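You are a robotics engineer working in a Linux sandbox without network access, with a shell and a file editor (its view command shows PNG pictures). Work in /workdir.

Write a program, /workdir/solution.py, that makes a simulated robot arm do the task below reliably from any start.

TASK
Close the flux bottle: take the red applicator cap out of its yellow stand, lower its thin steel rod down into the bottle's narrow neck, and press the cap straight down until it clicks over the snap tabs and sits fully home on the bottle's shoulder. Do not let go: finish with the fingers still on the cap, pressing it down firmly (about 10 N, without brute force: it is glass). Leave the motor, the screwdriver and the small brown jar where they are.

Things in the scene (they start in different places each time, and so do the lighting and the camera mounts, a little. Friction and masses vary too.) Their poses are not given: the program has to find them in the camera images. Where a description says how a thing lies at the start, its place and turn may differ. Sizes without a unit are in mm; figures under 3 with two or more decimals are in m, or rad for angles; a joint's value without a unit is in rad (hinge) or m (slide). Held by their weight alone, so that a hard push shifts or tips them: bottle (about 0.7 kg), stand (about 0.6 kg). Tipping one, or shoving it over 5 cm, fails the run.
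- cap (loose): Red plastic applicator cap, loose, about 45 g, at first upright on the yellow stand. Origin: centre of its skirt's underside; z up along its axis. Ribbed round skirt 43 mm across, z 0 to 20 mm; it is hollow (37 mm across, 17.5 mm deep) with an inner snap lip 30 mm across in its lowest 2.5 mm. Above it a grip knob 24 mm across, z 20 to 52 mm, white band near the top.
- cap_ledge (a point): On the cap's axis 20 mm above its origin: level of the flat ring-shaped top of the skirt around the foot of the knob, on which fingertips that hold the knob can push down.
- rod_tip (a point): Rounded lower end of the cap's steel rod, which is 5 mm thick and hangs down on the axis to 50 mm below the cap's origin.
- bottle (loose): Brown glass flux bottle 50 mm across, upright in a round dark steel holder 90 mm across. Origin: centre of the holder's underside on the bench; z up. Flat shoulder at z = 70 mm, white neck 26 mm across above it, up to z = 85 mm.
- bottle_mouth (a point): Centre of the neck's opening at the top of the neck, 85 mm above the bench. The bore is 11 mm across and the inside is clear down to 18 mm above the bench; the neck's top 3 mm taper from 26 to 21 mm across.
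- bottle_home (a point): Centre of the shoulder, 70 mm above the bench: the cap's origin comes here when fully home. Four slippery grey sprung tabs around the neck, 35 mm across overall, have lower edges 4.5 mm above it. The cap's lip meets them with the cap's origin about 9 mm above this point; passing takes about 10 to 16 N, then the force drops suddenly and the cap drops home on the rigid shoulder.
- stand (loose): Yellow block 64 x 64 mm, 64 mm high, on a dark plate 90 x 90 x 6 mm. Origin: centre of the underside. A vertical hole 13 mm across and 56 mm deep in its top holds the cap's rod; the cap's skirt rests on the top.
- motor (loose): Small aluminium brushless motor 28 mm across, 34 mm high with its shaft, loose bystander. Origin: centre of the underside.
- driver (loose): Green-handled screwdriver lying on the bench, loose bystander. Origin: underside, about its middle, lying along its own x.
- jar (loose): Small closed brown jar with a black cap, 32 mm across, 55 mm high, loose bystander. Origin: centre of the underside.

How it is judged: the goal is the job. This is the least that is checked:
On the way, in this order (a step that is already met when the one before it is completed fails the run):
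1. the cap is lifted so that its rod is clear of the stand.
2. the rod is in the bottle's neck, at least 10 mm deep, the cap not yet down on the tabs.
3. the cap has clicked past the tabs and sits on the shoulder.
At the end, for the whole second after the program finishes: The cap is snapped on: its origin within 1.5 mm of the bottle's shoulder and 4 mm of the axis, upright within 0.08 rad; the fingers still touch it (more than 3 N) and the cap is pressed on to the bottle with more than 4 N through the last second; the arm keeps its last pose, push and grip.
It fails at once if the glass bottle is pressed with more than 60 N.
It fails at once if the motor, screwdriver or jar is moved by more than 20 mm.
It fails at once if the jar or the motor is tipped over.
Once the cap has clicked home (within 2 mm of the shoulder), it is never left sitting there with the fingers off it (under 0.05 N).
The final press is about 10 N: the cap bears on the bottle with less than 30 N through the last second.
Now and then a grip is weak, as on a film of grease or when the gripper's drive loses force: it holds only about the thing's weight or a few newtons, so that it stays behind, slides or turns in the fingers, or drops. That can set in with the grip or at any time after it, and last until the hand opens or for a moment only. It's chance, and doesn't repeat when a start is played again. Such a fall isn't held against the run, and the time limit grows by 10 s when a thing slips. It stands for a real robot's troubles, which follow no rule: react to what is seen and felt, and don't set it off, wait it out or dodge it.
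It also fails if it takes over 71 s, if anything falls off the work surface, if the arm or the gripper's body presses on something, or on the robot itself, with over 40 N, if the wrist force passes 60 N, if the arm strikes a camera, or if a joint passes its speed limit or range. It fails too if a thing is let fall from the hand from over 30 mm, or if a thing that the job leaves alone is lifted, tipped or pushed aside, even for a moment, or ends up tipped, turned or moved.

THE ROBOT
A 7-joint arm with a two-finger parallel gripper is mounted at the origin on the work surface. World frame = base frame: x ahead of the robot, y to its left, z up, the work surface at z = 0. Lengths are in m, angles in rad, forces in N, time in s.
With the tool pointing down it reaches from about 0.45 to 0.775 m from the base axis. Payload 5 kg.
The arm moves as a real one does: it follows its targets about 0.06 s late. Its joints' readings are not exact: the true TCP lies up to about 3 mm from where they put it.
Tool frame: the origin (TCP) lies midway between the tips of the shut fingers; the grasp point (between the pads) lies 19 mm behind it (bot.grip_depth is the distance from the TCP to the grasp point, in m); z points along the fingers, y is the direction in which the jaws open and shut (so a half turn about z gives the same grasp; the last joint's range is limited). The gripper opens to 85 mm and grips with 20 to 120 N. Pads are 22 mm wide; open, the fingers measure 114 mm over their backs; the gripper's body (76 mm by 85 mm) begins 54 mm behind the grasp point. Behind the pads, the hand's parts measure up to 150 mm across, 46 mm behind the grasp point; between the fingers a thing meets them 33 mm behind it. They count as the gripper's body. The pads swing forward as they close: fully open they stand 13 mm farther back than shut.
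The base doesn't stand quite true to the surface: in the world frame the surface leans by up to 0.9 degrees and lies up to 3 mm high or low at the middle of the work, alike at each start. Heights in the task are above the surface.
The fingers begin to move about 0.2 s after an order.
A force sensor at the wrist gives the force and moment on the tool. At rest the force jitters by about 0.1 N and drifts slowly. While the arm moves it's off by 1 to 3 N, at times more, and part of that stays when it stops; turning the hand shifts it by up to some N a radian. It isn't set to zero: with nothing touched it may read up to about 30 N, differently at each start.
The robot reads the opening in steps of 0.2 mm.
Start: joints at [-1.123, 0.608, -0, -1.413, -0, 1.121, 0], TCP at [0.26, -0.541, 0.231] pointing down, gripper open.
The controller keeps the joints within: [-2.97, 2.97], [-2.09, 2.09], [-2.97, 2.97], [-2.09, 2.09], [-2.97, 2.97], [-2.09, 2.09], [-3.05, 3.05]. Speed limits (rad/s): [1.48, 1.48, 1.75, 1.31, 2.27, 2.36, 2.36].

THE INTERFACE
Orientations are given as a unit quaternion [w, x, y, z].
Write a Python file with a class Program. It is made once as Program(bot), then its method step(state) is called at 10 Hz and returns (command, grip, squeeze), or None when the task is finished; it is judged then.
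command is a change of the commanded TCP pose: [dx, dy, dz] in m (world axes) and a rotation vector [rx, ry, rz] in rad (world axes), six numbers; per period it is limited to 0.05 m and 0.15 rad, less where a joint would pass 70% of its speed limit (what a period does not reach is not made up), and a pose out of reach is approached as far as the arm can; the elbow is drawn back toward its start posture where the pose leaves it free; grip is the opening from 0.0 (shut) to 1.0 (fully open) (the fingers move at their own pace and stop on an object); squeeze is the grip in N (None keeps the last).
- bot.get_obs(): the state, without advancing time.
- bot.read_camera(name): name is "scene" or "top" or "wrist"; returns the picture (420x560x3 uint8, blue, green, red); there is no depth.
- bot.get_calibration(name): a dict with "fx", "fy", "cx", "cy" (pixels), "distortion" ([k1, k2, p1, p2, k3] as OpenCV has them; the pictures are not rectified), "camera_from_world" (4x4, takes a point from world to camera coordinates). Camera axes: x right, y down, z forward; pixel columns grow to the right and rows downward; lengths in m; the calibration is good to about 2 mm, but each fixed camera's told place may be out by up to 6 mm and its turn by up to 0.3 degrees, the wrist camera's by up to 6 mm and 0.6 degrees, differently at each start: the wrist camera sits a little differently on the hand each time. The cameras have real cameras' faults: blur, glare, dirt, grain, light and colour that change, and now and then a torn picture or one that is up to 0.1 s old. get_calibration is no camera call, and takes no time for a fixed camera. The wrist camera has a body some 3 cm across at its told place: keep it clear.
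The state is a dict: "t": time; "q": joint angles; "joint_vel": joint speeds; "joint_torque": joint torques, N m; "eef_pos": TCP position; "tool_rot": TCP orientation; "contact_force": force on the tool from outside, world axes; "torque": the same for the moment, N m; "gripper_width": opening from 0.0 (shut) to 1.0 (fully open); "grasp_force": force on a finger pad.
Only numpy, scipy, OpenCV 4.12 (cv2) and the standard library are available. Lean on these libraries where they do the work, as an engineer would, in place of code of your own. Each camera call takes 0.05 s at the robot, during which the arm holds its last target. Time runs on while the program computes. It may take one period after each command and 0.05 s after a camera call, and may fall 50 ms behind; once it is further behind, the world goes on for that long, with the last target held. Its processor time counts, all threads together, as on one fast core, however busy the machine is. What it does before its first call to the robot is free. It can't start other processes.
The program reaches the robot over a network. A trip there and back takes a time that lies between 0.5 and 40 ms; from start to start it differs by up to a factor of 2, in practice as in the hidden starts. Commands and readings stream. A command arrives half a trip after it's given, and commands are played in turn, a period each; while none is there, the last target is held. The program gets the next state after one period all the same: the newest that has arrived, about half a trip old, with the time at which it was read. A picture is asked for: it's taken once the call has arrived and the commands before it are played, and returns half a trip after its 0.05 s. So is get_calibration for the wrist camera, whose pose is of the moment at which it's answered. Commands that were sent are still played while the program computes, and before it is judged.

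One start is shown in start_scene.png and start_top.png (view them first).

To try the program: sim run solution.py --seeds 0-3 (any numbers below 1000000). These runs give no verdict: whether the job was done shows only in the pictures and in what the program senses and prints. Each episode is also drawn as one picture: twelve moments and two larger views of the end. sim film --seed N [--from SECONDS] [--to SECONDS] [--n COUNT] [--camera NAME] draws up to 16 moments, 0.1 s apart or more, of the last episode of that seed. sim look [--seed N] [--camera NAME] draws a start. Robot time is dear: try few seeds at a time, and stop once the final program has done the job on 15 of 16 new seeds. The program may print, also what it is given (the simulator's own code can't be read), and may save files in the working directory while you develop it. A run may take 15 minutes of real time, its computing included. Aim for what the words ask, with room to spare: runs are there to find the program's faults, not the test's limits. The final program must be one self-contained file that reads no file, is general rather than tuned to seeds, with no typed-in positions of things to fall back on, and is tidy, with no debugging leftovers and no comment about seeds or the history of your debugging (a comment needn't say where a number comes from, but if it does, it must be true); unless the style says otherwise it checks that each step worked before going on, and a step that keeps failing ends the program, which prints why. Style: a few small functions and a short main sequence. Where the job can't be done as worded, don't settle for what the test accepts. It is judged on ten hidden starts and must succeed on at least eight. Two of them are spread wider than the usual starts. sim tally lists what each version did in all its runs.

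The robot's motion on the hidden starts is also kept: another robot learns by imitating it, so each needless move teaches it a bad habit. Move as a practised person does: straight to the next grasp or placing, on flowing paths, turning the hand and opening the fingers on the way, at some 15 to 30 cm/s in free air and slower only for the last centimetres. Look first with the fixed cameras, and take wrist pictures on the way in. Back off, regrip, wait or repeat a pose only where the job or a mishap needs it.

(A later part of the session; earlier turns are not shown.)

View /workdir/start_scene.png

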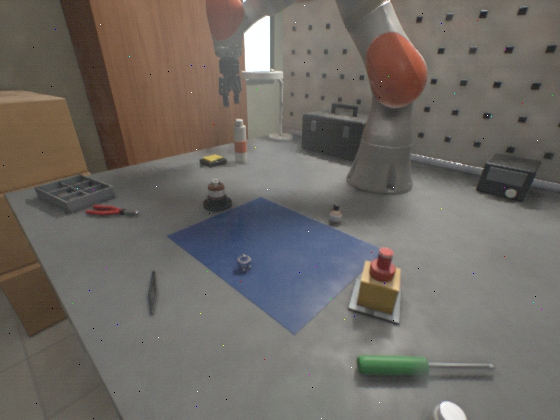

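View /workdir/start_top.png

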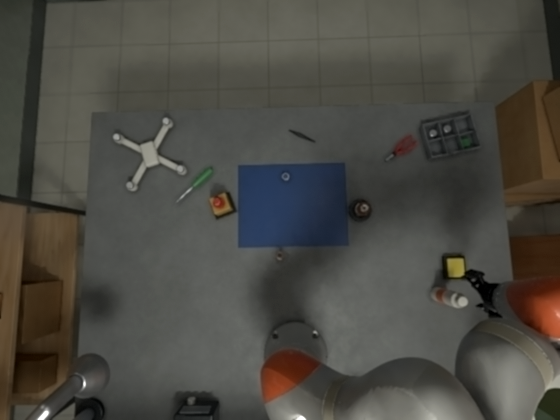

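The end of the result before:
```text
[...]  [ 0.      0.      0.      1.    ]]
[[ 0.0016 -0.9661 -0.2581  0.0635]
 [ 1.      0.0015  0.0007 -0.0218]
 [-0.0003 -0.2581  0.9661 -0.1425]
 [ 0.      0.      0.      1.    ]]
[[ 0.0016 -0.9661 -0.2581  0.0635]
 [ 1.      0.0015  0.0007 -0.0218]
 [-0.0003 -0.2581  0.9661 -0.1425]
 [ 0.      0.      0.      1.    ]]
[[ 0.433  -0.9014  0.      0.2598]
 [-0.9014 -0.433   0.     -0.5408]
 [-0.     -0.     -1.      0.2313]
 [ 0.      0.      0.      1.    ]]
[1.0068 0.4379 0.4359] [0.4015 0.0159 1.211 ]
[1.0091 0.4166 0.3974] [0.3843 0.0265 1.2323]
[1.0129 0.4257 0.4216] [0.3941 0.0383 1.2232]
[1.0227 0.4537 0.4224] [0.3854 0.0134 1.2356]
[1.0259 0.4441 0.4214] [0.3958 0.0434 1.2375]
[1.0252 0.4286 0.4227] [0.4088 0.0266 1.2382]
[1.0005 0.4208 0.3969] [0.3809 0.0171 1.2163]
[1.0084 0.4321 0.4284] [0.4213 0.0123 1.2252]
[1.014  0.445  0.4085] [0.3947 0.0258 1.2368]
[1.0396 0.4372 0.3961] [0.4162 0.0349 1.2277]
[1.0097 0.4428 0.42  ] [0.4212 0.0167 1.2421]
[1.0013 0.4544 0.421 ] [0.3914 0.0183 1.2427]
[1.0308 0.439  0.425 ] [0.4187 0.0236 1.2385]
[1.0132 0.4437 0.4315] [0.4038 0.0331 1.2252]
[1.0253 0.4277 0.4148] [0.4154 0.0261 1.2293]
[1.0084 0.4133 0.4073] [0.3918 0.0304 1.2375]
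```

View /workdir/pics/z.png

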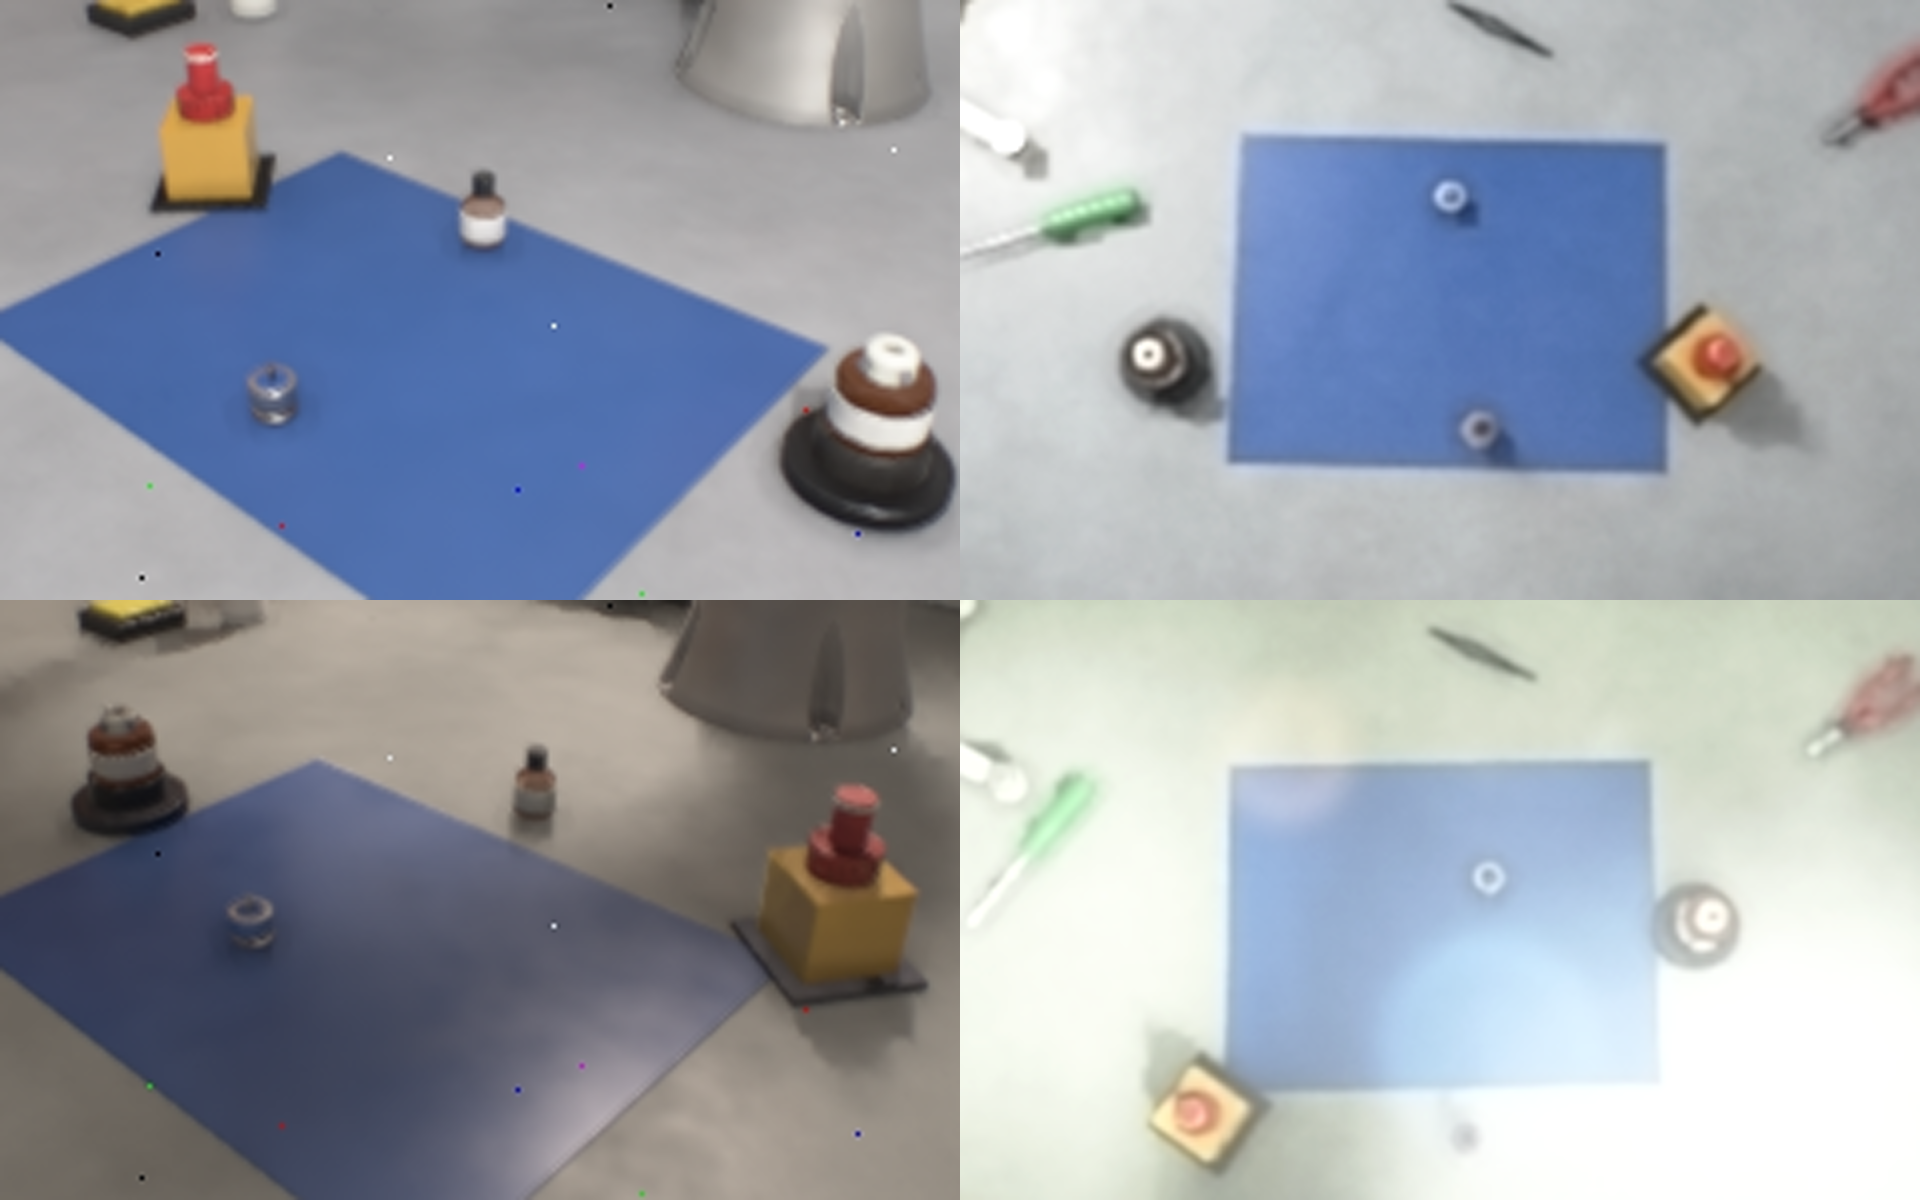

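```bash
cd /workdir; sim look --seed 5 --camera scene; sim look --seed 5 --camera foo; ls pics .
cat > coarse.py <<'E'
import numpy as np, cv2
MM=1e-3
class View:
    def __init__(s,img,cal,T=None):
        s.img=img; s.cal=cal
        s.T=np.array(cal['camera_from_world']) if T is None else T
        s.eye=np.linalg.inv(s.T)[:3,3]
    def project(s,P):
        c=s.cal; p=P@s.T[:3,:3].T+s.T[:3,3]
        x=p[...,:2]/p[...,2:]; r2=(x*x).sum(-1,keepdims=True); k=c['distortion']
        return x*(1+r2*(k[0]+r2*(k[1]+r2*k[4])))*[c['fx'],c['fy']]+[c['cx'],c['cy']]
def sample(img,uv):
    uv=uv.astype(np.float32)
    return cv2.remap(img,uv,None,cv2.INTER_LINEAR,borderMode=cv2.BORDER_REPLICATE)
DARK,BROWN,WHITE,RED,YEL,GREY=(30,30,30),(35,50,95),(210,210,210),(50,50,190),(55,160,205),(130,120,110)
BOTTLE=[(45,0,8,DARK),(28,8,26,DARK),(25,26,33,BROWN),(25,33,55,WHITE),(25,55,70,BROWN),(13,70,85,WHITE),(5.5,85,85,DARK)]
STAND=[(45,0,6,DARK),(33,6,70,YEL),(21.5,70,90,RED),(12,90,122,RED)]
def template(view,model,at):
    a=np.linspace(0,2*np.pi,24,endpoint=False); ring=np.c_[np.cos(a),np.sin(a),0*a]
    c=view.project(at); S=4; H=48
    im=np.zeros((2*H*S,2*H*S,4),np.uint8)
    for r,z0,z1,col in model:
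        P=np.vstack([ring*r+[0,0,z] for z in (z0,z1)])*MM+at
        cv2.fillConvexPoly(im,cv2.convexHull(((view.project(P)-c+H+.5)*S-.5).round().astype(np.int32)),(*col,255))
    return cv2.resize(im,(2*H,2*H),interpolation=cv2.INTER_AREA)
def score(view,model,xy):
    pass
E
cat > t.py <<'E'
import pickle,glob,cv2,numpy as np
from coarse import *
fs=sorted(glob.glob('data/start_*'))
D=[pickle.load(open(f,'rb')) for f in fs]
d=D[5];vs=[View(*d[n]) for n in ('scene','top')]
def tri(uvs):
    from scipy.optimize import least_squares
    return least_squares(lambda p:np.concatenate([v.project(p)-u for v,u in zip(vs,uvs)]),[.5,0,.08]).x
p=tri([(170+893/4-.5,150+349/4-.5),(170+188/4-.5,130+354/4-.5)]);print(p)
v=vs[0];c=v.project(p*[1,1,0]).round().astype(int)
t=template(v,BOTTLE,p*[1,1,0])
im=v.img[c[1]-48:c[1]+48,c[0]-48:c[0]+48]
cv2.imwrite('pics/z.png',cv2.resize(np.hstack([im,t[...,:3]+(255-t[...,3:])//2]),None,fx=9,fy=9,interpolation=cv2.INTER_CUBIC))
E
python3 t.py
```

View /workdir/pics/z.png

```text
picture: /workdir/pics/look_1.png
.:
data
geo.py
mont.py
pics
probe.py
start_scene.png
start_top.png

pics:
look_1.png
m_scene.png
m_top.png
m_wrist.png
z.png
[0.51155944 0.28570886 0.08472505]
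refused: cameras: scene, top, wrist
```

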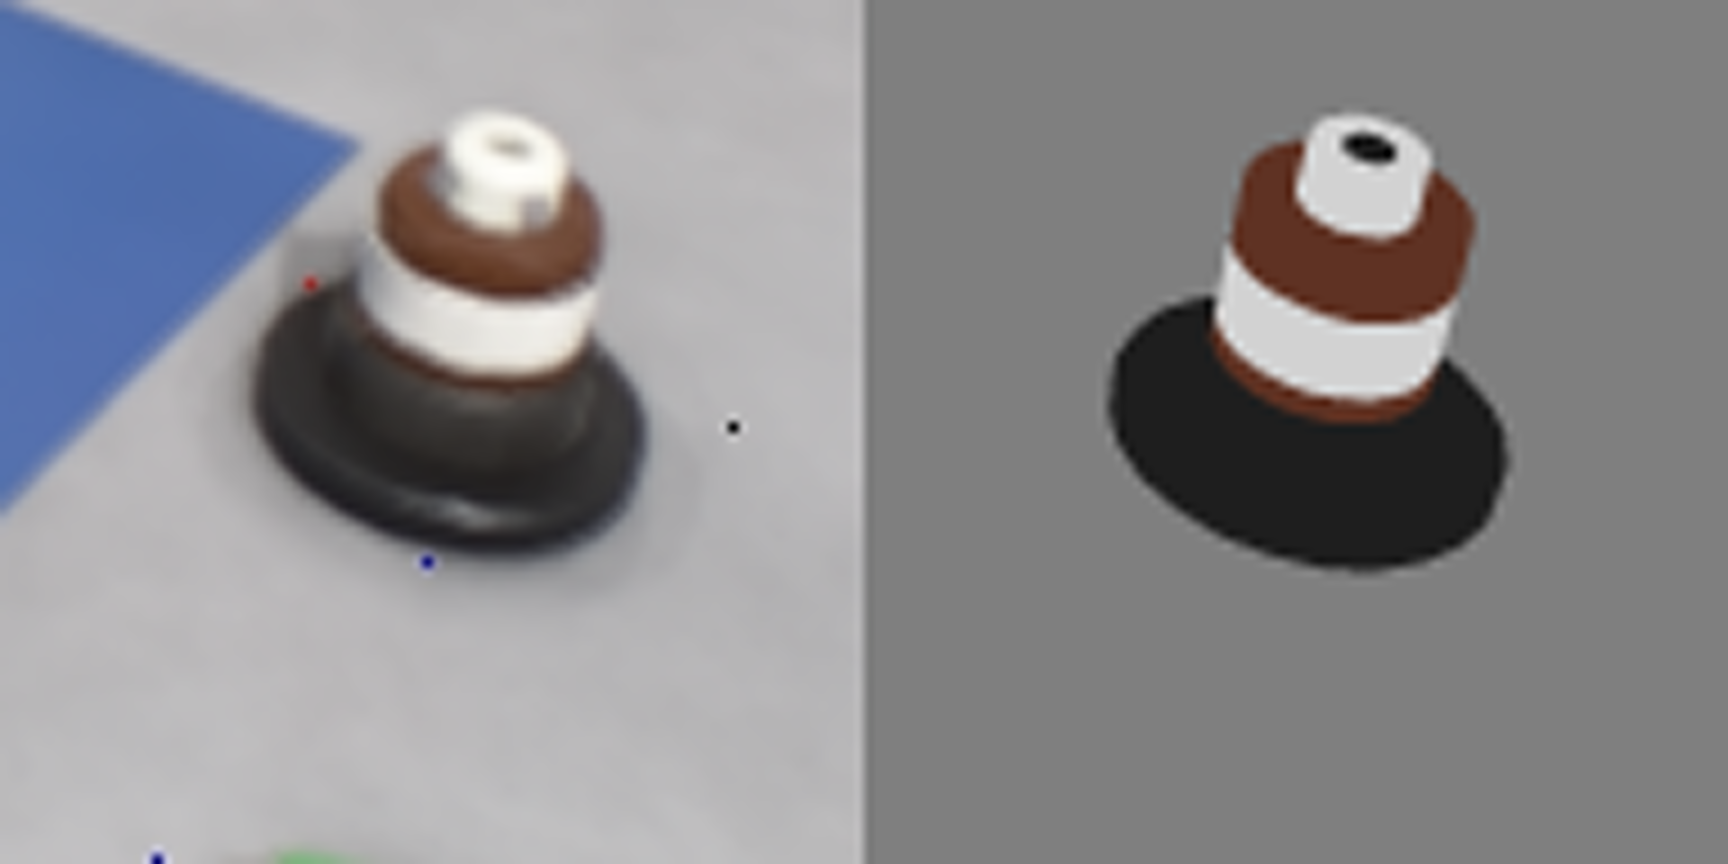

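```bash
cd /workdir; cat > coarse.py <<'E'
import numpy as np, cv2
from scipy import ndimage
MM=1e-3
class View:
    def __init__(s,img,cal,T=None):
        s.img=img; s.cal=cal
        s.T=np.array(cal['camera_from_world']) if T is None else T
        s.eye=np.linalg.inv(s.T)[:3,3]
    def project(s,P):
        c=s.cal; p=P@s.T[:3,:3].T+s.T[:3,3]
        x=p[...,:2]/p[...,2:]; r2=(x*x).sum(-1,keepdims=True); k=c['distortion']
        return x*(1+r2*(k[0]+r2*(k[1]+r2*k[4])))*[c['fx'],c['fy']]+[c['cx'],c['cy']]
def sample(img,uv):
    return cv2.remap(img,uv.astype(np.float32),None,cv2.INTER_LINEAR,borderMode=cv2.BORDER_REPLICATE)
DARK,BROWN,WHITE,RED,YEL,BENCH=(35,35,35),(45,60,100),(200,200,200),(55,55,190),(65,160,205),(140,125,110)
BOTTLE=[(53,0,0,BENCH),(45,0,8,DARK),(28,8,32,DARK),(25,32,38,BROWN),(25,38,59,WHITE),(24,59,69,BROWN),(13,70,84,WHITE),(4,85,85,BROWN)]
STAND=[(33,6,70,YEL),(21.5,70,90,RED),(12,90,122,RED)]
a=np.linspace(0,2*np.pi,24,endpoint=False); RING=np.c_[np.cos(a),np.sin(a),0*a]
def template(view,model,at):
    hulls=[view.project(np.vstack([RING*r+[0,0,z] for z in (z0,z1)])*MM+at) for r,z0,z1,_ in model]
    lo=np.vstack(hulls).min(0)-1; size=np.ceil(np.vstack(hulls).max(0)+2-lo).astype(int)
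    im=np.zeros((size[1]*3,size[0]*3,4),np.uint8); im[...,:3]=model[0][3]
    for h,m in zip(hulls,model):
        cv2.fillConvexPoly(im,cv2.convexHull(((h-lo)*3+1).round().astype(np.int32)),(*m[3],255))
    im=cv2.GaussianBlur(cv2.resize(im,tuple(size),interpolation=cv2.INTER_AREA),(0,0),.7)
    return im[...,:3].copy(),(im[...,3]>128).astype(np.uint8),lo-view.project(at)
def match(view,model,grid):
    t,mask,off=template(view,model,grid.mean((0,1)))
    uv=view.project(grid)+off
    lo=uv.min((0,1))-4; size=(uv.max((0,1))+4-lo).astype(int)+t.shape[1::-1]
    roi=cv2.getRectSubPix(view.img,tuple(map(int,size)),tuple(lo+(size-1)/2))
    s=np.nan_to_num(cv2.matchTemplate(roi,t,cv2.TM_CCOEFF_NORMED,mask=mask),posinf=0,neginf=0)
    return sample((s+cv2.dilate(s,np.ones((3,3))))/2,uv-lo)
def locate(views,model):
    grid=np.stack(np.meshgrid(np.arange(.33,.81,.002),np.arange(-.48,.48,.002),[0.],indexing='ij'),-1)[:,:,0]
    S=[np.block([[match(v,model,t) for t in np.array_split(row,6,1)] for row in np.array_split(grid,3)]) for v in views]
    s=sum(S)/2
    i=np.unravel_index(s.argmax(),s.shape)
    s2=s.copy(); s2[np.linalg.norm(grid-grid[i],axis=-1)<.04]=0
    return grid[i],s[i],[x[i] for x in S],s2.max()
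E
cat > t.py <<'E'
import pickle,glob,cv2,numpy as np,time
from coarse import *
cv2.setNumThreads(1)
np.set_printoptions(precision=3, suppress=True, linewidth=150)
for f in sorted(glob.glob('data/start_*')):
    d=pickle.load(open(f,'rb'));vs=[View(*d[n]) for n in ('scene','top')]
    t=time.time()
    print(*[np.hstack(locate(vs,m)) for m in (BOTTLE,STAND)],round(time.time()-t,2))
E
python3 t.py
```

```text
[ 0.544 -0.266  0.     0.789  0.764  0.814  0.549] [ 0.386 -0.388  0.     0.515  0.612  0.419  0.506] 0.8
[0.522 0.254 0.    0.637 0.524 0.751 0.417] [ 0.632 -0.366  0.     0.567  0.566  0.568  0.516] 0.9
[0.452 0.104 0.    0.793 0.801 0.785 0.381] [ 0.61  -0.276  0.     0.599  0.555  0.644  0.487] 0.63
[ 0.672 -0.168  0.     0.837  0.833  0.841  0.46 ] [ 0.378 -0.356  0.     0.514  0.538  0.489  0.488] 0.63
[ 0.54  -0.128  0.     0.808  0.853  0.763  0.371] [ 0.638 -0.302  0.     0.524  0.564  0.483  0.475] 0.63
[0.508 0.286 0.    0.825 0.903 0.748 0.365] [ 0.68  -0.424  0.     0.532  0.519  0.544  0.515] 0.87
[0.422 0.2   0.    0.865 0.902 0.828 0.412] [0.47  0.442 0.    0.476 0.477 0.476 0.455] 0.98
[ 0.51  -0.202  0.     0.814  0.801  0.827  0.467] [0.798 0.096 0.    0.405 0.444 0.366 0.395] 0.68
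[0.544 0.316 0.    0.644 0.627 0.661 0.375] [ 0.474 -0.242  0.     0.537  0.448  0.625  0.49 ] 0.67
[ 0.404 -0.166  0.     0.669  0.566  0.773  0.527] [ 0.79  -0.004  0.     0.505  0.6    0.409  0.414] 0.66
[ 0.66  -0.198  0.     0.825  0.845  0.806  0.379] [ 0.53  -0.394  0.     0.582  0.606  0.558  0.524] 0.67
[ 0.57  -0.26   0.     0.751  0.756  0.746  0.415] [0.78  0.236 0.    0.471 0.621 0.321 0.441] 0.68
[0.484 0.138 0.    0.633 0.735 0.531 0.386] [ 0.408 -0.36   0.     0.532  0.586  0.478  0.492] 1.0
[0.57  0.088 0.    0.794 0.808 0.78  0.524] [ 0.788 -0.03   0.     0.441  0.483  0.4    0.44 ] 1.03
[0.598 0.304 0.    0.843 0.856 0.831 0.432] [ 0.678 -0.408  0.     0.525  0.52   0.53   0.524] 1.02
[ 0.444 -0.21   0.     0.739  0.835  0.642  0.524] [0.416 0.286 0.    0.524 0.576 0.473 0.474] 1.04
```

```bash
cd /workdir; python3 - <<'E'
s=open('coarse.py').read()
s=s.replace("STAND=[(33,6,70,YEL)","STAND=[(60,0,0,BENCH),(50,0,6,DARK),(36,6,70,YEL)")
s=s.replace("cv2.matchTemplate(roi,t,","cv2.matchTemplate(feat(roi),feat(t),")
s+='''
def feat(im):
    return im.astype(np.float32)@np.float32([[.33,0,-1],[.33,-1.5,1],[.33,1.5,0]])
'''
open('coarse.py','w').write(s)
E
cat >> t.py <<'E'
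out=[]
for f in sorted(glob.glob('data/start_*')):
    d=pickle.load(open(f,'rb'));vs=[View(*d[n]) for n in ('scene','top')]
    row=[]
    for m,h in ((BOTTLE,.085),(STAND,.122)):
        p=locate(vs,m)[0]+[0,0,h]
        for v in vs:
            c=cv2.resize(cv2.getRectSubPix(v.img,(41,41),tuple(v.project(p))),None,fx=5,fy=5); cv2.drawMarker(c,(102,102),(0,255,0),0,10); row.append(c)
    out.append(np.hstack(row))
cv2.imwrite('pics/z.png',np.hstack([np.vstack(out[:8]),np.vstack(out[8:16])]))
E
python3 t.py
```

View /workdir/pics/z.png

```text
[ 0.544 -0.266  0.     0.756  0.741  0.771  0.435] [0.528 0.154 0.    0.772 0.78  0.764 0.37 ] 1.0
[0.526 0.252 0.    0.621 0.611 0.631 0.365] [ 0.638 -0.126  0.     0.792  0.801  0.784  0.366] 1.1
[0.452 0.104 0.    0.767 0.779 0.754 0.318] [ 0.61  -0.276  0.     0.822  0.856  0.788  0.451] 1.07
[ 0.672 -0.168  0.     0.824  0.825  0.824  0.46 ] [0.466 0.174 0.    0.718 0.619 0.818 0.333] 1.02
[ 0.538 -0.128  0.     0.794  0.852  0.736  0.344] [0.444 0.154 0.    0.771 0.8   0.743 0.346] 1.03
[0.508 0.286 0.    0.797 0.894 0.701 0.333] [ 0.522 -0.254  0.     0.816  0.825  0.807  0.488] 1.04
[0.422 0.2   0.    0.825 0.877 0.774 0.347] [ 0.538 -0.146  0.     0.818  0.813  0.824  0.407] 1.16
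[ 0.51  -0.202  0.     0.799  0.796  0.801  0.438] [0.532 0.18  0.    0.651 0.541 0.76  0.34 ] 1.11
[0.544 0.314 0.    0.606 0.599 0.614 0.373] [ 0.47  -0.242  0.     0.804  0.834  0.774  0.445] 1.05
[ 0.404 -0.166  0.     0.672  0.588  0.755  0.483] [0.5   0.09  0.    0.715 0.623 0.808 0.296] 0.92
[ 0.66  -0.198  0.     0.799  0.826  0.772  0.342] [0.564 0.066 0.    0.774 0.761 0.786 0.374] 0.72
[ 0.57  -0.262  0.     0.738  0.765  0.711  0.397] [0.382 0.23  0.    0.736 0.687 0.786 0.401] 0.66
[0.484 0.138 0.    0.644 0.725 0.563 0.34 ] [ 0.578 -0.09   0.     0.857  0.875  0.839  0.413] 0.65
[0.57  0.088 0.    0.794 0.812 0.776 0.487] [ 0.428 -0.062  0.     0.758  0.767  0.748  0.328] 0.67
[0.598 0.304 0.    0.8   0.828 0.773 0.317] [ 0.662 -0.142  0.     0.723  0.708  0.738  0.368] 0.67
[ 0.442 -0.21   0.     0.726  0.837  0.615  0.477] [0.604 0.092 0.    0.793 0.794 0.792 0.322] 0.69
```

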